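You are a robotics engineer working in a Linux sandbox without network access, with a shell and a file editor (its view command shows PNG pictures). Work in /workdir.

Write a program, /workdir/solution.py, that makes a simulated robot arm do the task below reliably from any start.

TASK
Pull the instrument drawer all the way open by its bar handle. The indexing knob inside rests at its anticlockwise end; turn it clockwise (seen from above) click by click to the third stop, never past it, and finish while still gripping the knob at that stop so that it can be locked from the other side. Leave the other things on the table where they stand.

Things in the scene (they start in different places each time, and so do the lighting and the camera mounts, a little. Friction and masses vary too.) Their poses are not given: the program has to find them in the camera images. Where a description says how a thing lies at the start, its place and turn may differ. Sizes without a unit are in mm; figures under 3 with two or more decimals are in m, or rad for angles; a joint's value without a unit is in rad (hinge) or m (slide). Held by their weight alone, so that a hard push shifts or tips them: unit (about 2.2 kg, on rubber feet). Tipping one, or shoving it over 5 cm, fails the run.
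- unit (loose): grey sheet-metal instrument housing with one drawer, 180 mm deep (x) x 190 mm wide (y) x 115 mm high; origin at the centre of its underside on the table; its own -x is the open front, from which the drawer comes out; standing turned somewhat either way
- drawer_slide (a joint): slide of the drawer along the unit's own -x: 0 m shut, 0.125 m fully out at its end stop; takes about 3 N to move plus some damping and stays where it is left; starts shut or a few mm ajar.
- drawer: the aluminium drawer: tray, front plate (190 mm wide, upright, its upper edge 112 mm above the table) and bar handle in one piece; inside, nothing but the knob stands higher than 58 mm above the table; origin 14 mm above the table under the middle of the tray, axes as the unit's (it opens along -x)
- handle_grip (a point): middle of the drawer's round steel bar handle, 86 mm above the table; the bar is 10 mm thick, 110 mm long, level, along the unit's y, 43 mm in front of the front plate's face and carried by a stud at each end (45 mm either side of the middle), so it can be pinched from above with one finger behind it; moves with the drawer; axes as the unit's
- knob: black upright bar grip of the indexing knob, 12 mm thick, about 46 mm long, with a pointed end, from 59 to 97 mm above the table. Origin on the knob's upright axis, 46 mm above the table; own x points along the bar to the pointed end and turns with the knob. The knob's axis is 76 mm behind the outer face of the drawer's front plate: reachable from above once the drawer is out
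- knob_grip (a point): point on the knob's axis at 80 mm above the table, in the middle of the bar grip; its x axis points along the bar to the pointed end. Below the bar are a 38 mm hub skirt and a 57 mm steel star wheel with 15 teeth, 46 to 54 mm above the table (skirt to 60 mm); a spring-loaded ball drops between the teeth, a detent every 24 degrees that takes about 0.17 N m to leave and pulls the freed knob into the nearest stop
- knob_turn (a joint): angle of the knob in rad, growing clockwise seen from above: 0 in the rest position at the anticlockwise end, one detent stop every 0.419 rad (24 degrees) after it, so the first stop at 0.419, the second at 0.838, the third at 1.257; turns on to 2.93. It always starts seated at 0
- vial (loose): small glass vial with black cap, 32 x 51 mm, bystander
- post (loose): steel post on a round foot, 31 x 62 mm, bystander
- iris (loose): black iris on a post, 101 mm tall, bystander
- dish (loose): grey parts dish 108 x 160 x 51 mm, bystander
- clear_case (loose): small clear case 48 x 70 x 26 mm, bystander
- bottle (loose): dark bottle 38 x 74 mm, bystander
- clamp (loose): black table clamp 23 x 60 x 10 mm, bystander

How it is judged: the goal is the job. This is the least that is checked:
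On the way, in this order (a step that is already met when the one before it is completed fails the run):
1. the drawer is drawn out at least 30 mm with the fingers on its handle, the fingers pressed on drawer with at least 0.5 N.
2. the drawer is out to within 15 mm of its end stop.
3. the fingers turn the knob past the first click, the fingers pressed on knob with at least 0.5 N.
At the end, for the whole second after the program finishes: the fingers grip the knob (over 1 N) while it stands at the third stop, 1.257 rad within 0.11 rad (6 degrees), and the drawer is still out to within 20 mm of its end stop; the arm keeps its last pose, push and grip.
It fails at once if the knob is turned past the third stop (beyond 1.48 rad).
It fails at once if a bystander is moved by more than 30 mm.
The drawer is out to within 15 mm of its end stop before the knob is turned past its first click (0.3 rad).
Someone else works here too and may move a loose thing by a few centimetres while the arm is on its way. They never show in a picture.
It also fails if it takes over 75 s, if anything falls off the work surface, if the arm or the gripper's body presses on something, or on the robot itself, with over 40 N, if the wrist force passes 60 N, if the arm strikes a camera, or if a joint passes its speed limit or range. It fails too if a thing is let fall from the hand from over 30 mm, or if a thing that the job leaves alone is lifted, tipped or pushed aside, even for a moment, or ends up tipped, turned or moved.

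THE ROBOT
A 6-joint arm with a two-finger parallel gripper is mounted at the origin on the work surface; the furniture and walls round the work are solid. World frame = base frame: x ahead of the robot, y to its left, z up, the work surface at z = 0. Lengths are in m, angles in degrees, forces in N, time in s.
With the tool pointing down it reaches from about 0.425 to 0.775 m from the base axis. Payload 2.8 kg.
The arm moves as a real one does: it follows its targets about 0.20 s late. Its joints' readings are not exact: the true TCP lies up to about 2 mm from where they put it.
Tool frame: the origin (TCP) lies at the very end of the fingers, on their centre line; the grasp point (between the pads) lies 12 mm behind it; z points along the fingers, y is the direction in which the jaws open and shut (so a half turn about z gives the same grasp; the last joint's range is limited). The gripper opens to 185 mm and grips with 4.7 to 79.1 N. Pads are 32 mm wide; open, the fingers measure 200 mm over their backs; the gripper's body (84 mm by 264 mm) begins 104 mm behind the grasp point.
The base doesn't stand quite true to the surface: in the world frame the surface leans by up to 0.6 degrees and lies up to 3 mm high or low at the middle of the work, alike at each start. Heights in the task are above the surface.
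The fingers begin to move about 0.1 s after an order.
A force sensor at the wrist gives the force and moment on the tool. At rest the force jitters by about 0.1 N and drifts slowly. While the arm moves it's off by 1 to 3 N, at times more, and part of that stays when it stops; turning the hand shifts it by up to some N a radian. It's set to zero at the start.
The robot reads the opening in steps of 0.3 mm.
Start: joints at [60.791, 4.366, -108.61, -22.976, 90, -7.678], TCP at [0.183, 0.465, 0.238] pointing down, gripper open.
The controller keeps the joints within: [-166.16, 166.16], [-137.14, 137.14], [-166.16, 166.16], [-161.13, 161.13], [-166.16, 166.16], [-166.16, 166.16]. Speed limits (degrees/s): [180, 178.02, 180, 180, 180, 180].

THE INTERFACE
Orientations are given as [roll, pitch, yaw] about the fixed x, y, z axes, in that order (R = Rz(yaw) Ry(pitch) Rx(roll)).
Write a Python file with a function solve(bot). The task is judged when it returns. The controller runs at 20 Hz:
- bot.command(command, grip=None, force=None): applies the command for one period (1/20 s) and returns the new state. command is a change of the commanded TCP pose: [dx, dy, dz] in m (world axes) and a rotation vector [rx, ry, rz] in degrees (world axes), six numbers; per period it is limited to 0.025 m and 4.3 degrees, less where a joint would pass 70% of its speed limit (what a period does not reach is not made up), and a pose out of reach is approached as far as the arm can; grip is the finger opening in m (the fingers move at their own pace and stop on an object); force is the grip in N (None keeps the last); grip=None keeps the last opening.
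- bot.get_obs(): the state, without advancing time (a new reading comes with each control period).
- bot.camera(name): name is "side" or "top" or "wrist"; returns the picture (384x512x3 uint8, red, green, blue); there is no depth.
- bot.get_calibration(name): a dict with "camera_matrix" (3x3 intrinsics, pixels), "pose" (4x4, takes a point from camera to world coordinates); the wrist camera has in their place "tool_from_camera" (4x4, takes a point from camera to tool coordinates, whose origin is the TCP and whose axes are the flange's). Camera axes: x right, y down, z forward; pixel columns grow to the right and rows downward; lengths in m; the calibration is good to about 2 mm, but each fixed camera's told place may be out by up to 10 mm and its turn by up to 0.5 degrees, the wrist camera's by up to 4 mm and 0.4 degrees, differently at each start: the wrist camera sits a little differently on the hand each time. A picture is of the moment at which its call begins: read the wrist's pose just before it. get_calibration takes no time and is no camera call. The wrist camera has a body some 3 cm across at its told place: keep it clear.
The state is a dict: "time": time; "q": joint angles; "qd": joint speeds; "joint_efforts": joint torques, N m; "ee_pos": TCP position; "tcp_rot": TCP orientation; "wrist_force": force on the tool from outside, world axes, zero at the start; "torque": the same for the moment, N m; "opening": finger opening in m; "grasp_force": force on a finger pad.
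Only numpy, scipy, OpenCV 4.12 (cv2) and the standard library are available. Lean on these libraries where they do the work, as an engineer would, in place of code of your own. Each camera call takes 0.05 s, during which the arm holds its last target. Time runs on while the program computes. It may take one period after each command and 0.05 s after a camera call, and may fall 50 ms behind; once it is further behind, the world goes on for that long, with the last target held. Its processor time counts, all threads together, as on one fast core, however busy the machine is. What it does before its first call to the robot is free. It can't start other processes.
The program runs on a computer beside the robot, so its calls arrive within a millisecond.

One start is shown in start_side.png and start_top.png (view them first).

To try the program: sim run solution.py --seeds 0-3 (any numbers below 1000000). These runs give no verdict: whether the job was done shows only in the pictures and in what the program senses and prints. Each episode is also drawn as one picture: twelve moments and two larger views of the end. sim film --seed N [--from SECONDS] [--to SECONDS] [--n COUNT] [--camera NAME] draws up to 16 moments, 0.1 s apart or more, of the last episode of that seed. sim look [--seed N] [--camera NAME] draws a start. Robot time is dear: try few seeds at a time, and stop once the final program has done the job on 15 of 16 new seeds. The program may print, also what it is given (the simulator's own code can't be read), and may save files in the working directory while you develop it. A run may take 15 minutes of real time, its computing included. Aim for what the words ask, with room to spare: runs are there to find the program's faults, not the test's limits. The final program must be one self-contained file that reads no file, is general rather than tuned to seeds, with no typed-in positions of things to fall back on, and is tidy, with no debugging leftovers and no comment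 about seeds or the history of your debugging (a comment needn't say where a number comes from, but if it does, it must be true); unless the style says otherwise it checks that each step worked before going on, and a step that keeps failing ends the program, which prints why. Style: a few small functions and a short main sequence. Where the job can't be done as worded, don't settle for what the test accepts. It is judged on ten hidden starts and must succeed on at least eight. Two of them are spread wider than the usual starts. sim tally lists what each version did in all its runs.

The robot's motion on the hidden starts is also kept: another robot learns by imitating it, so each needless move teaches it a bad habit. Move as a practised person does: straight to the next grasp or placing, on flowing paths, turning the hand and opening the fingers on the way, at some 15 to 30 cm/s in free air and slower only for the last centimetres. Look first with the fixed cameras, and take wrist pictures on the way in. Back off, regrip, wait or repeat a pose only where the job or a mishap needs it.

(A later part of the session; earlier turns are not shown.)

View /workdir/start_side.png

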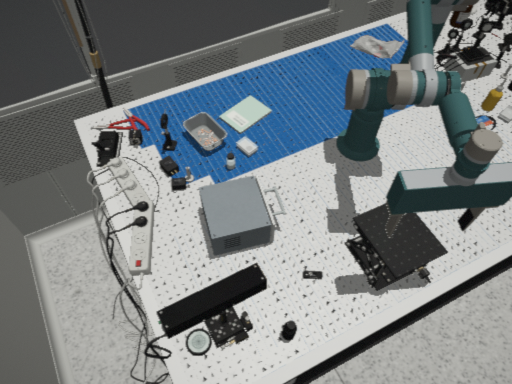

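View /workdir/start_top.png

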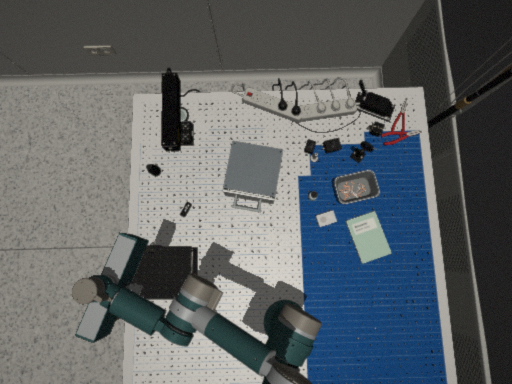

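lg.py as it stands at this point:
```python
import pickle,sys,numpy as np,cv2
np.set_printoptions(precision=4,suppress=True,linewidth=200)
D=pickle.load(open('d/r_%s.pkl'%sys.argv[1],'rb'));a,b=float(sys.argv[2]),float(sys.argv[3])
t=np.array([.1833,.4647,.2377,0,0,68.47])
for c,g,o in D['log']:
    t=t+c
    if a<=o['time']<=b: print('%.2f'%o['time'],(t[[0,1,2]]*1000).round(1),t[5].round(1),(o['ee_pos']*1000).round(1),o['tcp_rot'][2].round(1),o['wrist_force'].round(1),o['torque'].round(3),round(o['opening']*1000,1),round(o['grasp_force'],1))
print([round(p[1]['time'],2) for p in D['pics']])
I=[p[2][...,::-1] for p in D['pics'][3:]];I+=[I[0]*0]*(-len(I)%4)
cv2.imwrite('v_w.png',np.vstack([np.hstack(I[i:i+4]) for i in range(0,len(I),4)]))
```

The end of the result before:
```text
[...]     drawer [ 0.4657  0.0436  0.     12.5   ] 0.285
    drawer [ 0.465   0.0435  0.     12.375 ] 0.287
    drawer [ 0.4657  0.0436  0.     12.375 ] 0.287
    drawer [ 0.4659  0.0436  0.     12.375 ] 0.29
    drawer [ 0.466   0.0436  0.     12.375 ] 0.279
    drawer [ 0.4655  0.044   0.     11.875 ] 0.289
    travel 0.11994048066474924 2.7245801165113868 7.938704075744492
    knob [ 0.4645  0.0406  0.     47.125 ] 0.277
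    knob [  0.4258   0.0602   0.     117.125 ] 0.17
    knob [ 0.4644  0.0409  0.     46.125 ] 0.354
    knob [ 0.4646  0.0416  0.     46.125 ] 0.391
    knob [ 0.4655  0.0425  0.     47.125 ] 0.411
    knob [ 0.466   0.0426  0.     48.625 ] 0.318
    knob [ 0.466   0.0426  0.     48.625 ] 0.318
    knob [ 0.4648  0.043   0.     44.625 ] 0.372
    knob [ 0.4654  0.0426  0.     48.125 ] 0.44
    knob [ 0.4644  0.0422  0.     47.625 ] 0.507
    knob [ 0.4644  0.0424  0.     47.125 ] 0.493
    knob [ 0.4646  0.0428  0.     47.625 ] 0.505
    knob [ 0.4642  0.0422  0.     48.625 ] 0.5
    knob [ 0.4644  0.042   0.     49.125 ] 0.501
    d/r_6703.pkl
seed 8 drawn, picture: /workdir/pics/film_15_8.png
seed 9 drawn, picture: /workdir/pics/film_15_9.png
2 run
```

```bash
cd /workdir; python3 lg.py 3047 2.6 15 | cut -c1-130; python3 lg.py 6703 2.6 4.6| cut -c1-130
```

View /workdir/v_w.png

View /workdir/pics/film_15_9.png

```text
2.62 [473.6 133.2 135.2] 92.9 [456.8 132.7 158.7] 93.0 [ 1.6 -0.7 -1.2] [-0.002  0.03   0.02 ] 34.0 0.0
2.72 [478.5 133.6 129. ] 92.8 [464.9 133.8 147.6] 93.0 [ 1.7  0.2 -0.9] [-0.001 -0.036  0.02 ] 34.0 0.0
2.77 [480.7 133.7 126.6] 92.8 [468.1 134.2 143.3] 93.0 [ 1.2 -0.7 -0.3] [-0.005  0.016  0.024] 34.0 0.0
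2.87 [484.9 134.1 121.8] 92.6 [474.4 134.7 136.1] 92.9 [ 1.9 -0.8 -0.5] [ 0.01  -0.02   0.021] 34.0 0.0
2.92 [487.2 134.3 119.5] 92.6 [477.  134.9 133.1] 92.9 [ 1.5 -0.5 -0.2] [-0.006  0.026  0.023] 34.0 0.0
3.02 [491.5 134.7 114.8] 92.5 [482.3 135.  127.2] 92.8 [ 1.3 -1.1  0.2] [ 0.003 -0.022  0.024] 34.0 0.0
3.07 [493.6 134.8 112.3] 92.5 [484.5 135.  124.5] 92.8 [ 0.8 -1.4  0. ] [-0.001  0.025  0.025] 34.0 0.0
3.17 [497.2 134.8 107. ] 92.5 [489.2 135.2 119. ] 92.7 [ 1.8 -0.5 -0.1] [-0.008 -0.016  0.029] 34.0 0.0
3.22 [499.  134.9 104.3] 92.5 [491.2 135.2 116.5] 92.7 [ 1.4 -0.5  0.2] [-0.007  0.009  0.026] 34.0 0.0
3.32 [502.  134.4  98.5] 92.9 [495.3 135.3 111. ] 92.6 [ 2.  -0.6  0. ] [-0.003 -0.018  0.037] 34.0 0.0
3.37 [503.3 134.4  95.6] 92.9 [497.  135.2 108.3] 92.6 [ 1.4 -0.4 -0.2] [-0.006  0.019  0.03 ] 34.0 0.0
3.47 [503.4 134.5  95.1] 92.9 [500.4 135.1 102.5] 92.6 [ 1.3 -0.4 -0. ] [-0.013 -0.031  0.026] 34.0 0.0
3.52 [503.  134.4  96.2] 92.9 [501.3 134.9  99.7] 92.7 [ 1.7 -0.7 -0.7] [-0.01  -0.035  0.034] 34.0 0.0
3.62 [500.2 134.3 102.1] 92.9 [502.1 134.7  97. ] 92.8 [ 1.8 -0.6 -0.4] [-0.002 -0.022  0.019] 34.0 0.0
3.67 [498.6 134.2 104.9] 92.9 [502.3 134.7  97. ] 92.8 [ 2.3 -0.3  0.5] [ 0.025 -0.067  0.029] 34.0 0.0
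3.77 [494.9 134.  110.3] 92.9 [502.1 134.7  99.9] 92.8 [ 1.7 -0.9 -0.2] [-0.007 -0.014  0.028] 34.0 0.0
3.82 [493.6 135.  112.9] 92.7 [501.4 134.6 102.5] 92.8 [ 2.1 -0.7 -0.8] [-0.002 -0.005  0.035] 34.0 0.0
3.92 [493.4 141.  117.7] 92.8 [500.  134.4 109.7] 92.8 [ 2.2 -0.3  0. ] [0.013 0.008 0.026] 34.0 0.0
3.97 [493.9 143.6 119. ] 92.8 [499.1 134.5 112.8] 92.8 [ 2.2 -1.2  0.4] [-0.09  -0.04   0.044] 34.0 0.0
4.07 [497.6 147.2 117.2] 92.5 [494.9 137.3 115.4] 92.6 [ 0.9 -0.2 -0.1] [-0.017  0.067  0.023] 34.0 0.0
4.12 [499.8 148.  115.1] 92.5 [494.  139.4 116.3] 92.6 [ 0.7 -1.  -0.2] [-0.029  0.093  0.025] 34.0 0.0
4.22 [503.9 147.  110.1] 92.9 [497.1 144.1 118.9] 92.6 [ 1.2 -0.1  0.6] [0.028 0.014 0.018] 34.0 0.0
4.27 [505.8 147.1 107.4] 92.9 [499.  145.6 118.8] 92.6 [ 1.7 -0.2  1.2] [0.045 0.01  0.032] 34.0 0.0
4.37 [509.1 147.1 101.9] 93.0 [501.2 146.7 113.4] 92.7 [ 1.4 -0.  -0.4] [0.001 0.009 0.027] 34.0 0.0
4.42 [510.6 147.2  99. ] 93.0 [502.7 147.  110.6] 92.7 [ 1.5 -0.5  0.1] [-0.006  0.024  0.026] 34.0 0.0
4.52 [512.9 147.3  93. ] 92.9 [506.4 147.6 104.9] 92.8 [ 1.7 -0.6 -0.1] [-0.001 -0.018  0.038] 34.0 0.0
4.57 [513.9 147.4  89.9] 92.9 [508.  147.8 102.2] 92.9 [ 1.7 -0.7  0.3] [-0.014  0.018  0.032] 34.0 0.0
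4.67 [515.3 147.3  83.5] 93.0 [510.9 148.3  96.4] 92.9 [ 1.9 -0.   0.3] [-0.001 -0.021  0.029] 34.0 0.0
4.72 [515.7 147.3  80.3] 93.0 [512.  148.5  93.6] 93.0 [ 1.3 -0.7 -0.3] [-0.009  0.031  0.036] 34.0 0.0
4.77 [515.9 147.3  77.1] 93.0 [513.4 148.7  90.9] 93.0 [ 1.7 -0.4 -0. ] [-0.004 -0.005  0.023] 34.0 0.0
4.82 [516.  147.3  75.5] 93.0 [514.9 148.9  87.9] 93.0 [ 1.9 -0.1 -0. ] [0.004 0.001 0.031] 34.0 0.0
4.87 [516.  147.3  74.7] 93.0 [516.2 149.1  85.1] 93.1 [ 2.  -0.4  0.4] [-0.008  0.001  0.03 ] 34.0 0.0
4.92 [516.  147.3  74.4] 93.0 [517.2 149.3  82.6] 93.1 [ 1.7 -0.2 -0.2] [ 0.001 -0.004  0.022] 34.0 0.0
4.97 [516.  147.3  74.2] 93.0 [517.8 149.4  80.6] 93.1 [ 1.7 -0.5  0.1] [-0.003 -0.02   0.032] 34.0 0.0
5.02 [516.  147.3  74.1] 93.0 [517.6 149.3  78.8] 93.1 [ 1.7 -0.8 -0.2] [-0.006 -0.005  0.026] 34.0 0.0
5.07 [516.  147.3  74. ] 93.0 [517.3 149.2  77.5] 93.1 [ 1.5 -0.5 -0.3] [-0.001  0.009  0.031] 34.0 0.0
5.12 [516.  147.3  74. ] 93.0 [517.  148.9  76.7] 93.1 [ 1.5 -0.4 -0.2] [-0.007  0.015  0.031] 34.0 0.0
5.17 [516.  147.3  74. ] 93.0 [516.9 148.7  76.2] 93.1 [ 1.7 -0.6 -0.1] [-0.002 -0.001  0.044] 34.0 0.0
5.22 [516.  147.3  74. ] 93.0 [516.8 148.4  75.9] 93.1 [ 1.8 -0.5  0. ] [-0.006  0.001  0.036] 34.0 0.0
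5.27 [516.  147.3  74. ] 93.0 [516.7 148.3  75.7] 93.0 [ 1.6 -0.5  0.2] [-0.025  0.008  0.03 ] 30.0 0.0
5.32 [516.  147.3  74. ] 93.0 [516.7 148.1  75.6] 93.0 [ 1.6 -0.6  0.1] [-0.009  0.017  0.033] 22.5 0.0
5.37 [516.  147.3  74. ] 93.0 [516.6 148.   75.5] 93.0 [ 1.4 -0.7 -0. ] [-0.007  0.023  0.034] 13.7 0.0
5.42 [516.  147.3  74. ] 93.0 [516.6 148.   75.4] 93.0 [ 1.5 -0.3  0.3] [ 0.121 -0.063 -0.169] 9.7 15.0
5.47 [514.8 147.3  74. ] 93.0 [516.6 147.9  75.3] 93.0 [1.1 0.5 1.8] [ 0.231  0.177 -0.162] 9.7 15.0
5.52 [512.3 147.1  74.1] 93.0 [516.6 147.9  75.4] 93.0 [1.9 0.5 1.8] [ 0.269 -0.01  -0.169] 9.7 15.0
5.57 [508.5 147.   74.2] 93.0 [516.5 148.   75.3] 93.0 [5.1 1.4 2.5] [ 0.425 -0.749 -0.168] 9.7 15.0
5.62 [503.5 146.8  74.3] 93.0 [516.1 147.9  75.2] 93.0 [5.6 2.2 9.6] [ 0.666 -0.827 -0.153] 9.7 15.0
5.67 [497.3 146.5  74.8] 93.0 [514.7 147.8  75.1] 93.0 [5.8 4.2 9.1] [ 1.185 -0.942 -0.154] 9.7 15.0
5.72 [489.8 146.4  75.3] 93.0 [512.  147.7  75.2] 93.0 [6.2 6.  8.3] [ 1.527 -0.974 -0.161] 9.7 15.0
5.77 [481.8 146.3  75.7] 93.0 [507.9 147.1  75.2] 93.0 [6.5 5.  7.2] [ 1.322 -1.012 -0.119] 9.7 15.0
5.82 [473.8 146.1  76.1] 93.0 [502.6 146.3  75.2] 93.0 [7.1 4.9 5.9] [ 1.193 -1.034 -0.055] 9.7 15.0
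5.87 [465.8 146.   76.5] 93.0 [496.2 145.8  75.3] 93.0 [6.3 4.5 4.3] [ 1.184 -1.032  0.003] 9.7 15.0
5.92 [457.8 145.8  76.7] 93.0 [489.  145.4  75.3] 92.9 [6.1 3.7 3.1] [ 1.067 -1.008  0.009] 9.7 15.0
5.97 [449.8 145.6  76.9] 93.0 [481.3 145.1  75.4] 92.9 [6.2 2.4 0.9] [ 0.886 -1.001 -0.005] 9.7 15.0
6.02 [441.8 145.3  76.9] 93.0 [473.4 144.7  75.4] 92.9 [6.5 1.8 0. ] [ 0.604 -1.01   0.008] 9.7 15.0
6.07 [433.8 144.9  76.9] 93.0 [465.4 144.4  75.5] 92.9 [ 5.3  0.7 -1.3] [ 0.379 -1.012  0.008] 9.7 15.0
6.12 [427.  144.6  76.9] 93.0 [457.4 144.1  75.6] 92.9 [ 5.9  0.2 -1.5] [ 0.222 -1.01   0.03 ] 9.7 15.0
6.17 [421.5 144.3  76.8] 93.0 [449.5 143.7  75.6] 92.9 [ 6.1  0.2 -1.7] [ 0.111 -0.984  0.021] 9.7 15.0
6.22 [417.3 144.   76.8] 93.0 [441.8 143.4  75.6] 92.9 [ 4.6  0.1 -1.4] [ 0.064 -0.918  0.025] 9.7 15.0
6.27 [414.3 143.9  76.7] 93.0 [434.8 143.1  75.6] 92.9 [ 4.5  0.1 -1.2] [ 0.041 -0.84   0.035] 9.7 15.0
6.32 [412.3 143.8  76.7] 93.0 [428.8 142.8  75.6] 92.9 [ 5.3  0.2 -1.4] [ 0.047 -0.783  0.019] 9.7 15.0
6.37 [410.8 143.7  76.7] 93.0 [423.7 142.5  75.6] 92.9 [ 4.9 -0.  -1.1] [ 0.077 -0.737  0.02 ] 9.7 15.0
6.42 [409.5 143.6  76.7] 93.0 [419.6 142.4  75.7] 92.8 [ 4.6 -1.1 -1.5] [-0.076 -0.754  0.035] 9.7 15.0
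6.47 [408.3 143.5  76.7] 93.0 [416.4 142.3  75.7] 92.8 [ 4.4 -1.4 -2.8] [-0.239 -0.744  0.034] 9.7 15.0
6.52 [407.  143.4  76.5] 93.0 [413.8 142.2  75.8] 92.9 [ 4.9 -2.9 -4.4] [-0.497 -0.77   0.026] 9.7 15.0
6.57 [405.8 143.3  76.3] 93.0 [411.6 142.3  75.9] 92.9 [ 5.  -2.4 -6. ] [-0.405 -0.777  0.014] 9.7 15.0
6.62 [404.6 143.1  76. ] 93.0 [409.8 142.5  75.9] 92.9 [ 5.1 -1.4 -7.1] [-0.34  -0.767 -0.018] 9.7 15.0
6.67 [403.3 143.   75.7] 93.0 [408.2 142.7  75.9] 92.9 [ 5.  -2.  -7.7] [-0.307 -0.775 -0.045] 9.7 15.0
6.72 [402.1 142.9  75.3] 93.0 [406.7 142.8  76. ] 92.9 [ 5.2 -2.1 -8. ] [-0.312 -0.767 -0.074] 9.7 15.0
6.77 [400.8 142.8  74.8] 93.0 [405.5 142.9  76. ] 93.0 [ 4.9 -1.9 -7.7] [-0.35  -0.753 -0.092] 9.7 15.0
6.82 [399.6 142.6  74.4] 93.0 [404.3 143.   75.9] 93.0 [ 4.9 -2.5 -6.9] [-0.427 -0.754 -0.097] 9.7 15.0
6.87 [398.3 142.5  74.1] 93.0 [403.3 143.   75.9] 93.0 [ 4.9 -2.9 -5.6] [-0.527 -0.756 -0.118] 9.7 15.0
6.92 [397.1 142.3  73.8] 93.0 [402.3 142.9  75.8] 93.0 [ 4.9 -3.  -3.9] [-0.607 -0.771 -0.108] 9.7 15.0
6.97 [395.9 142.1  73.6] 93.0 [401.3 142.9  75.8] 93.0 [ 5.  -3.  -2.2] [-0.588 -0.769 -0.118] 9.7 15.0
7.02 [394.6 141.9  73.5] 93.0 [400.3 142.9  75.7] 93.0 [ 5.  -2.2 -1. ] [-0.45  -0.763 -0.115] 9.7 15.0
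7.07 [393.4 141.8  73.5] 93.0 [399.2 142.8  75.6] 93.0 [ 5.3 -1.8 -0.8] [-0.331 -0.791 -0.121] 9.7 15.0
7.12 [392.1 141.7  73.5] 93.0 [398.1 142.7  75.5] 93.0 [ 9.2 -0.6 -2.5] [-0.102 -1.791 -0.104] 9.7 15.0
7.17 [398.2 142.   73.5] 93.0 [397.2 142.6  75.6] 93.0 [ 9.4 -0.5 -2.3] [-0.034 -1.796 -0.111] 9.7 15.0
7.27 [398.2 142.   73.5] 93.0 [396.2 142.6  75.3] 93.0 [ 2.7 -0.9  0.4] [-0.02  -0.081  0.035] 13.7 0.0
7.32 [398.2 142.   73.5] 93.0 [396.2 142.6  75.3] 93.0 [ 2.2 -0.4  0.3] [ 0.015 -0.035  0.03 ] 21.2 0.0
7.37 [398.2 142.   75. ] 93.0 [396.2 142.5  75.3] 93.0 [ 1.8 -0.6  0.3] [-0.001 -0.017  0.032] 29.0 0.0
7.42 [398.2 142.   78. ] 93.0 [396.3 142.6  75.3] 93.0 [ 1.5 -0.6  0.1] [-0.004  0.016  0.038] 32.1 0.0
7.47 [398.2 142.   82.5] 93.0 [396.2 142.6  75. ] 93.0 [ 1.7 -0.3  0.4] [-0.006 -0.01   0.018] 33.4 0.0
7.52 [398.2 142.   88.5] 93.0 [395.8 142.5  74.9] 93.0 [ 1.9 -0.6 -0.7] [-0.011  0.008  0.035] 33.7 0.0
7.57 [398.2 142.   96. ] 93.0 [395.5 142.4  76.3] 93.0 [ 1.7 -0.3 -1. ] [-0.009  0.     0.033] 34.0 0.0
7.62 [398.2 142.  105. ] 93.0 [395.6 142.4  79.5] 93.0 [ 1.7 -0.6 -1.1] [ 0.005 -0.018  0.036] 34.0 0.0
7.67 [398.2 142.  115.5] 92.4 [395.7 142.5  84.3] 93.0 [ 1.4 -0.5 -0.9] [ 0.008 -0.008  0.014] 34.0 0.0
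7.72 [398.7 142.  127.5] 91.1 [395.7 142.5  90.5] 93.0 [ 1.3  0.  -0.9] [-0.007 -0.001  0.014] 34.0 0.0
7.77 [405.6 142.3 137.6] 89.3 [395.9 142.5  98.1] 92.8 [ 1.8  0.3 -0.6] [-0.016  0.018  0.038] 34.0 0.0
7.82 [416.8 142.7 143.2] 86.8 [396.8 142.7 107.1] 92.2 [ 0.7 -0.3  0.4] [-0.029  0.106  0.036] 34.0 0.0
7.92 [440.9 143.7 147.4] 82.6 [405.2 144.2 126.6] 90.1 [ 0.9 -1.   1. ] [0.015 0.045 0.018] 34.0 0.0
7.97 [452.7 144.2 147.9] 78.5 [411.3 145.  134. ] 88.7 [-0.8 -0.3  1.8] [0.005 0.179 0.033] 34.0 0.0
8.07 [473.3 145.4 147.4] 74.3 [430.5 146.2 144.6] 84.3 [1.5 0.3 0.8] [ 0.002 -0.043  0.017] 34.0 0.0
8.12 [481.9 145.7 146.4] 70.3 [440.3 146.7 147.5] 82.1 [-0.6  0.4  1.4] [-0.02   0.063  0.019] 34.0 0.0
8.22 [496.  146.3 143.4] 66.1 [460.7 147.7 149.2] 76.7 [ 0.8 -1.3  1.1] [ 0.011 -0.084  0.004] 34.0 0.0
8.27 [501.1 146.5 141.4] 62.0 [469.4 148.1 148.9] 74.3 [ 0.6 -0.2  0.7] [-0.004 -0.013  0.005] 34.0 0.0
8.37 [509.7 147.  136.2] 57.8 [485.4 148.8 146.8] 68.6 [ 0.8  0.6 -0.5] [-0.018 -0.084 -0.012] 34.0 0.0
8.42 [512.4 147.1 133.5] 53.8 [491.8 149.1 145.4] 66.1 [0.2 0.7 0.1] [-0.011 -0.032  0.008] 34.0 0.0
8.52 [515.7 147.3 127.5] 49.6 [501.2 149.4 140.1] 60.4 [-0.2  0.6 -0.2] [-0.009 -0.075 -0.008] 34.0 0.0
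8.57 [516.5 147.3 124.4] 45.5 [504.4 149.5 137.3] 57.9 [-0.8  0.6 -0.4] [-0.008 -0.019 -0.015] 34.0 0.0
8.67 [516.6 147.3 117.9] 41.3 [509.8 149.8 131.6] 52.2 [-0.1  1.2 -0.6] [-0.004 -0.044 -0.021] 34.0 0.0
8.72 [516.6 147.3 114.6] 39.0 [511.5 149.9 128.8] 49.6 [-0.1  1.1 -0.1] [ 0.006 -0.034 -0.018] 34.0 0.0
8.82 [516.2 147.3 108.1] 37.5 [515.  150.3 123.9] 44.5 [-0.7  2.  -1. ] [-0.01  -0.006 -0.049] 34.0 0.0
8.87 [516.2 147.3 104.9] 37.4 [516.7 150.5 122. ] 42.6 [-0.3  1.9  0.2] [ 0.005 -0.038 -0.041] 34.0 0.0
8.97 [516.  147.3  98.4] 37.0 [517.7 150.7 116. ] 39.9 [-0.4  1.6 -0.1] [-0.001  0.002 -0.019] 34.0 0.0
9.02 [516.  147.3  95.1] 37.0 [517.5 150.7 112.8] 39.1 [-1.1  1.6  0.3] [-0.009  0.002 -0.037] 34.0 0.0
9.12 [515.8 147.3  88.6] 37.0 [517.3 150.1 105.4] 38.0 [-1.1  1.1  0.2] [-0.004  0.008 -0.029] 34.0 0.0
9.17 [515.8 147.3  85.4] 37.0 [516.8 149.6 101.6] 37.7 [-1.6  1.6  0.2] [-0.01   0.021 -0.03 ] 34.0 0.0
9.27 [515.6 147.3  78.9] 37.5 [516.4 148.7  94. ] 37.3 [-1.7  2.3 -0.4] [-0.017 -0.003 -0.048] 34.0 0.0
9.32 [515.6 147.3  75.6] 37.5 [516.2 148.4  90.5] 37.3 [-1.2  1.7  0.5] [-0.013  0.02  -0.023] 34.0 0.0
9.37 [515.6 147.3  72.4] 37.5 [516.3 148.2  87.1] 37.2 [-1.   1.9  0.7] [-0.01  -0.02  -0.031] 34.0 0.0
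9.42 [515.6 147.3  70.2] 37.5 [516.3 148.   83.5] 37.2 [-1.3  1.8 -0.4] [-0.021 -0.008 -0.035] 34.0 0.0
9.47 [515.6 147.3  69.1] 37.5 [516.  147.9  79.7] 37.3 [-1.5  1.9 -0.7] [-0.015 -0.006 -0.04 ] 34.0 0.0
9.52 [515.6 147.3  68.5] 37.5 [515.7 147.7  76.3] 37.3 [-1.9  2.3 -0.4] [-0.018  0.    -0.045] 34.0 0.0
9.57 [515.6 147.3  68.3] 37.5 [515.4 147.6  73.5] 37.4 [-1.4  2.  -0.2] [-0.02   0.003 -0.04 ] 34.0 0.0
9.62 [515.6 147.3  68.1] 37.5 [515.3 147.7  71.6] 37.4 [-1.3  1.6 -0.2] [-0.003 -0.003 -0.036] 34.0 0.0
9.67 [515.6 147.3  68.1] 37.5 [515.4 147.7  70.5] 37.4 [-1.4  1.5 -0.2] [-0.006 -0.003 -0.029] 34.0 0.0
9.72 [515.6 147.3  68.1] 37.5 [515.6 147.7  69.9] 37.4 [-1.5  1.7  0.3] [-0.004  0.002 -0.029] 34.0 0.0
9.77 [515.6 147.3  68.1] 37.5 [515.8 147.7  69.7] 37.5 [-1.1  1.8  0.1] [-0.007 -0.003 -0.035] 30.0 0.0
9.82 [515.6 147.3  68.1] 37.5 [515.9 147.8  69.5] 37.5 [-1.4  1.7  0.1] [-0.01  -0.003 -0.038] 22.5 0.0
9.87 [515.6 147.3  68.1] 37.5 [516.  147.7  69.5] 37.5 [-1.4  1.8  0.2] [-0.007  0.    -0.036] 13.7 0.0
9.92 [515.6 147.3  68.1] 37.5 [516.  147.6  69.4] 37.5 [-2.6 -0.1  2.4] [-0.353  0.455  0.128] 11.9 35.0
9.97 [515.6 147.3  68.2] 37.2 [516.  147.6  69.4] 37.5 [-3.   0.1  2.9] [-0.305  0.529  0.136] 11.9 35.0
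10.02 [515.5 147.2  68.4] 36.3 [516.  147.6  69.4] 37.5 [-3.3  0.2  3.2] [-0.305  0.569  0.137] 11.9 35.0
10.07 [515.4 147.2  68.5] 34.9 [516.  147.6  69.4] 37.5 [-3.   0.3  3.1] [-0.296  0.508  0.181] 11.9 35.0
10.12 [515.3 147.1  68.7] 33.0 [516.  147.6  69.4] 37.0 [-2.7  0.5  2.6] [-0.291  0.382  0.149] 11.9 35.0
10.17 [515.3 147.1  68.8] 30.7 [516.  147.6  69.3] 36.2 [-2.2  0.4  2.4] [-0.298  0.221  0.143] 11.9 34.9
10.22 [515.3 147.1  68.9] 28.2 [515.9 147.6  69.3] 35.0 [-1.4  0.1  1.8] [-0.328  0.051  0.126] 11.9 34.9
10.27 [515.3 147.   69. ] 25.5 [515.9 147.6  69.3] 33.5 [-0.7  0.5  1.5] [-0.384 -0.081  0.09 ] 11.9 34.9
10.32 [515.3 147.   69.1] 22.8 [515.9 147.5  69.3] 31.6 [-0.1  0.1  0.8] [-0.473 -0.179  0.076] 11.9 35.0
10.37 [515.3 146.9  69.1] 20.3 [516.  147.5  69.3] 29.5 [-0.1  0.6  0.6] [-0.337 -0.214  0.034] 11.9 35.0
10.42 [515.3 146.9  69.1] 18.0 [516.  147.4  69.3] 27.2 [-0.4  2.1  0.6] [-0.17  -0.222  0.01 ] 11.9 35.0
10.47 [515.3 146.9  69.1] 16.1 [516.  147.4  69.3] 24.8 [-0.5  1.9 -0. ] [-0.139 -0.281 -0.025] 11.9 35.0
10.52 [515.4 146.9  69.1] 14.7 [516.  147.4  69.3] 22.5 [-0.3  1.9  0.2] [-0.122 -0.315 -0.058] 11.9 35.0
10.57 [515.4 146.9  69.1] 13.8 [516.  147.4  69.3] 20.3 [-0.5  2.3  0.1] [-0.103 -0.354 -0.088] 11.9 35.0
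10.62 [515.4 146.9  69.1] 13.5 [516.  147.3  69.3] 18.4 [0.3 2.3 0.2] [-0.103 -0.373 -0.135] 11.9 35.0
10.67 [515.4 146.9  69.1] 13.2 [516.  147.3  69.3] 16.9 [0.2 2.8 0. ] [-0.105 -0.394 -0.15 ] 11.9 35.0
10.72 [515.5 146.9  69.1] 12.3 [516.  147.3  69.3] 15.7 [ 0.3  2.2 -0.3] [-0.089 -0.416 -0.158] 11.9 35.0
10.77 [515.5 146.9  69.1] 10.9 [516.  147.3  69.3] 14.8 [-0.3  2.2 -0.2] [-0.101 -0.291 -0.093] 11.9 35.0
10.82 [515.5 146.9  69.1] 9.0 [516.  147.3  69.3] 13.9 [-1.4  2.2  1.2] [-0.164 -0.019  0.125] 11.9 35.0
10.87 [515.5 146.9  69.1] 6.7 [516.  147.3  69.3] 12.8 [-1.3  2.   0.7] [-0.223 -0.037  0.144] 11.9 35.0
10.92 [515.5 146.9  69.2] 4.2 [516.  147.3  69.3] 11.4 [-1.5  1.8  1. ] [-0.318 -0.066  0.12 ] 11.9 35.0
10.97 [515.5 146.9  69.2] 1.5 [516.  147.2  69.3] 9.7 [-1.7  1.6  0.6] [-0.402 -0.099  0.086] 11.9 35.0
11.02 [515.5 146.9  69.2] -1.2 [516.  147.2  69.3] 7.8 [-0.7  1.6  0.5] [-0.512 -0.136  0.066] 11.9 35.0
11.07 [515.5 146.9  69.2] -3.7 [516.  147.2  69.3] 5.6 [-0.8  0.7 -0.3] [-0.638 -0.138  0.042] 11.9 35.0
11.12 [515.5 146.9  69.2] -6.0 [516.  147.2  69.3] 3.2 [-0.8  0.6  0.4] [-0.729 -0.133  0.011] 11.9 35.0
11.17 [515.5 146.9  69.2] -7.9 [516.  147.1  69.3] 0.8 [-1.1  1.8  0.7] [-0.518  0.007 -0.036] 11.9 35.0
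11.22 [515.5 146.9  69.2] -9.3 [516.  147.1  69.3] -1.5 [-1.8  2.1  0.6] [-0.489  0.081 -0.068] 11.9 35.0
11.27 [515.5 146.9  69.2] -10.2 [516.  147.1  69.3] -3.7 [-1.3  2.7  1.4] [-0.52   0.137 -0.087] 11.9 35.0
11.32 [515.5 146.9  69.3] -10.5 [516.  147.   69.3] -5.6 [-1.8  1.9  1.4] [-0.542  0.204 -0.123] 11.9 35.0
11.37 [515.5 146.9  69.3] -10.8 [516.  147.   69.3] -7.1 [-1.8  1.7  1. ] [-0.538  0.241 -0.146] 11.9 35.0
11.42 [515.5 146.9  69.3] -11.7 [516.  147.   69.3] -8.3 [-2.   2.2  1. ] [-0.554  0.275 -0.158] 11.9 35.0
11.47 [515.5 146.9  69.4] -13.1 [516.  147.   69.3] -9.3 [-2.7  2.   1.7] [-0.593  0.46  -0.064] 11.9 35.0
11.52 [515.5 146.9  69.4] -15.0 [516.  147.   69.3] -10.2 [-3.4  1.6  2.9] [-0.663  0.723  0.133] 11.9 35.0
11.57 [515.4 146.9  69.6] -17.3 [516.  147.   69.3] -11.3 [-3.6  1.6  3.3] [-0.728  0.749  0.138] 11.9 34.9
11.62 [515.3 146.9  69.8] -19.8 [516.  147.   69.3] -12.6 [-3.6  1.6  3.1] [-0.812  0.783  0.112] 11.9 34.9
11.67 [515.2 146.9  69.9] -22.5 [516.  147.   69.3] -14.3 [-3.5  1.2  2.8] [-0.893  0.823  0.094] 11.9 34.9
11.72 [515.1 146.9  70.1] -25.2 [516.1 147.   69.3] -16.3 [-4.2  0.9  3.2] [-0.999  0.854  0.073] 11.9 34.9
11.77 [515.  146.9  70.2] -27.7 [516.  147.   69.3] -18.4 [-4.   0.5  3.4] [-1.095  0.857  0.032] 11.9 35.0
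11.82 [514.9 146.9  70.4] -30.0 [516.  146.9  69.3] -20.8 [-3.9 -0.3  3.3] [-1.207  0.857  0.019] 11.9 35.0
11.87 [514.8 146.8  70.6] -31.9 [516.  146.9  69.3] -23.2 [-3.8 -0.1  3.1] [-1.311  0.846 -0.02 ] 11.9 35.0
11.92 [514.6 146.8  70.7] -33.3 [515.9 146.9  69.2] -25.5 [-2.   0.9  1.6] [-1.052  0.357 -0.061] 11.9 35.0
11.97 [514.6 146.8  70.8] -34.2 [515.9 146.8  69.3] -27.7 [ 1.5  2.5 -0.3] [-0.762 -0.406 -0.084] 11.9 35.0
12.02 [514.8 146.8  70.8] -34.5 [516.  146.8  69.5] -29.6 [ 3.   2.7 -2.5] [-0.641 -0.656 -0.106] 11.9 35.0
12.07 [515.  146.8  70.7] -34.5 [515.9 146.7  69.5] -31.2 [ 3.8  3.  -5. ] [-0.536 -0.874 -0.137] 11.9 35.0
12.12 [515.2 146.8  70.4] -34.5 [515.9 146.7  69.5] -32.3 [ 4.4  4.5 -4.4] [-0.353 -1.102 -0.161] 11.9 35.0
12.17 [515.5 147.   70.2] -34.5 [515.9 146.7  69.5] -33.1 [ 4.2  4.1 -4.3] [-0.371 -1.11  -0.115] 11.9 35.0
12.22 [515.8 147.1  70. ] -34.5 [515.9 146.7  69.5] -33.6 [ 3.9  4.1 -3.7] [-0.388 -0.98  -0.031] 11.9 35.0
12.27 [516.1 147.2  69.8] -34.5 [515.9 146.7  69.5] -33.9 [ 3.6  3.8 -3.2] [-0.414 -0.848  0.048] 11.9 35.0
12.32 [516.3 147.2  69.7] -34.5 [515.8 146.7  69.5] -34.1 [ 4.6  4.3 -2.5] [-0.361 -1.145  0.089] 11.9 35.0
12.37 [516.7 147.4  69.6] -34.5 [515.6 146.8  69.4] -34.3 [ 4.4  5.6 -2.8] [ 0.032 -1.212  0.107] 11.9 35.0
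12.42 [517.  147.6  69.5] -34.5 [515.6 146.7  69.3] -34.4 [ 5.6  5.6 -3.1] [ 0.068 -1.521  0.118] 11.9 35.0
12.47 [517.3 147.8  69.4] -34.5 [515.6 146.7  69.3] -34.4 [ 5.8  5.8 -2.6] [ 0.074 -1.556  0.128] 11.9 35.0
12.52 [517.7 148.   69.3] -34.5 [515.6 146.7  69.3] -34.5 [ 5.   5.6 -3.1] [ 0.051 -1.432  0.144] 11.9 35.0
12.57 [518.  148.2  69.1] -34.5 [515.7 146.8  69.4] -34.5 [ 3.   5.2 -1.6] [-0.074 -0.81   0.149] 11.9 35.0
12.62 [518.3 148.3  69.1] -34.5 [515.8 146.8  69.5] -34.5 [-0.1  4.6  0.2] [-0.228  0.036  0.153] 11.9 35.0
[0.0, 0.05, 0.1, 2.17, 2.32, 2.47, 2.62, 2.77, 2.92, 3.07, 3.22, 3.37, 3.52, 3.67, 3.82, 3.97, 4.12, 4.27, 4.42, 4.57, 7.17, 7.82,
2.61 [440.7  46.6 149. ] 102.5 [423.1  53.9 185.3] 102.8 [ 0.   1.3 -0.2] [-0.018  0.067 -0.02 ] 34.0 0.0
2.71 [448.4  46.7 139.6] 102.5 [433.1  51.1 169.5] 102.7 [ 0.7  1.  -0.5] [-0.03  -0.034 -0.007] 34.0 0.0
2.76 [451.3  47.3 136. ] 102.5 [437.3  50.  162.8] 102.7 [-0.2  0.9 -0.3] [-0.038  0.052 -0.014] 34.0 0.0
2.86 [456.5  48.6 129.7] 102.4 [445.8  48.9 151.4] 102.6 [ 0.2  1.3 -0.1] [-0.026 -0.036 -0.027] 34.0 0.0
2.91 [458.6  49.  127.2] 102.4 [448.7  48.8 146.5] 102.6 [ 0.4  2.1 -0.2] [-0.023  0.001 -0.017] 34.0 0.0
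3.01 [462.6  50.3 122.4] 102.1 [453.5  48.6 137.6] 102.6 [ 0.1  1.1 -0.8] [-0.017 -0.013  0.005] 34.0 0.0
3.06 [464.8  50.8 120.1] 102.1 [455.3  48.5 133.8] 102.5 [-0.5  0.9 -0.3] [-0.006  0.035 -0.022] 34.0 0.0
3.16 [469.   51.5 115.4] 102.1 [459.9  49.  127.5] 102.2 [ 0.   1.1 -0.6] [-0.02  -0.009 -0.016] 34.0 0.0
3.21 [471.1  52.  112.9] 102.1 [462.1  49.4 124.9] 102.1 [-0.4  1.  -0.2] [-0.024  0.03  -0.004] 34.0 0.0
3.31 [471.4  52.  112.5] 102.1 [466.9  50.6 119.7] 102.1 [ 0.4  1.2 -0.2] [-0.007 -0.038 -0.029] 34.0 0.0
3.36 [471.4  52.  112.5] 102.1 [468.4  51.2 117.2] 102.1 [-0.3  0.7  0.2] [ 0.007 -0.021 -0.02 ] 34.0 0.0
3.46 [474.7  52.6 107.7] 102.3 [470.1  51.9 114.4] 102.1 [-0.2  0.9 -0.6] [-0.013 -0.003 -0.016] 34.0 0.0
3.51 [476.4  53.  105. ] 102.3 [471.1  52.1 113.9] 102.1 [-0.9  1.   0.5] [-0.018  0.041 -0.016] 34.0 0.0
3.61 [472.3  50.6 104.6] 102.3 [474.1  52.7 111.1] 102.2 [-0.1  1.2  0.3] [-0.004 -0.029 -0.009] 34.0 0.0
3.66 [470.6  49.8 105.6] 102.3 [474.8  52.8 109.1] 102.2 [-0.2  1.2 -1.2] [-0.03   0.024 -0.019] 34.0 0.0
3.76 [460.4  45.4 111. ] 102.3 [475.9  52.8 108.6] 102.2 [0.7 1.1 1.1] [-0.013 -0.095 -0.014] 34.0 0.0
3.81 [455.3  43.2 113.5] 102.3 [474.1  52.5 107.8] 102.3 [ 1.1  1.9 -1.1] [ 0.054 -0.109 -0.01 ] 34.0 0.0
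3.91 [446.8  39.8 118.3] 102.4 [466.4  49.2 109.9] 102.4 [-0.5  0.6  0.2] [-0.004 -0.008 -0.009] 34.0 0.0
3.96 [444.6  38.9 119.6] 102.4 [462.1  47.3 112.2] 102.4 [ 0.2  1.2 -0.6] [ 0.003  0.002 -0.016] 34.0 0.0
4.06 [447.   39.7 117.8] 102.4 [454.   43.4 117.3] 102.4 [-0.7  0.7  0.3] [-0.038  0.076 -0.003] 34.0 0.0
4.11 [448.8  40.1 115.8] 102.4 [451.3  42.1 119.2] 102.4 [-0.9  0.8  0. ] [-0.046  0.106 -0.01 ] 34.0 0.0
4.21 [453.1  41.  110.8] 102.4 [449.7  41.1 119.7] 102.4 [-0.8  1.2 -0.6] [-0.02   0.068 -0.004] 34.0 0.0
4.26 [454.9  41.4 108.2] 102.4 [449.5  41.  118.9] 102.4 [-0.3  1.2  1. ] [-0.009  0.041 -0.015] 34.0 0.0
4.36 [458.5  42.1 102.6] 102.4 [450.5  40.9 113.9] 102.4 [-0.2  1.3 -0.1] [-0.021  0.013 -0.023] 34.0 0.0
4.41 [459.9  42.4  99.8] 102.4 [451.2  40.9 110.7] 102.4 [-0.4  1.6  0.2] [-0.005  0.024 -0.008] 34.0 0.0
4.51 [462.6  42.9  93.8] 102.4 [454.   40.7 104.3] 102.3 [-0.1  1.1 -0.6] [-0.052 -0.011 -0.012] 34.0 0.0
4.56 [463.6  43.2  90.7] 102.4 [455.9  40.9 101.8] 102.3 [-0.3  1.3  0.3] [-0.031  0.018 -0.002] 34.0 0.0
[0.0, 0.05, 0.1, 2.31, 2.46, 2.61, 2.76, 2.91, 3.06, 3.21, 3.36, 3.51, 3.66, 3.81, 3.96, 4.11, 4.26, 4.41, 4.56, 7.16, 7.81, 7.96,
```

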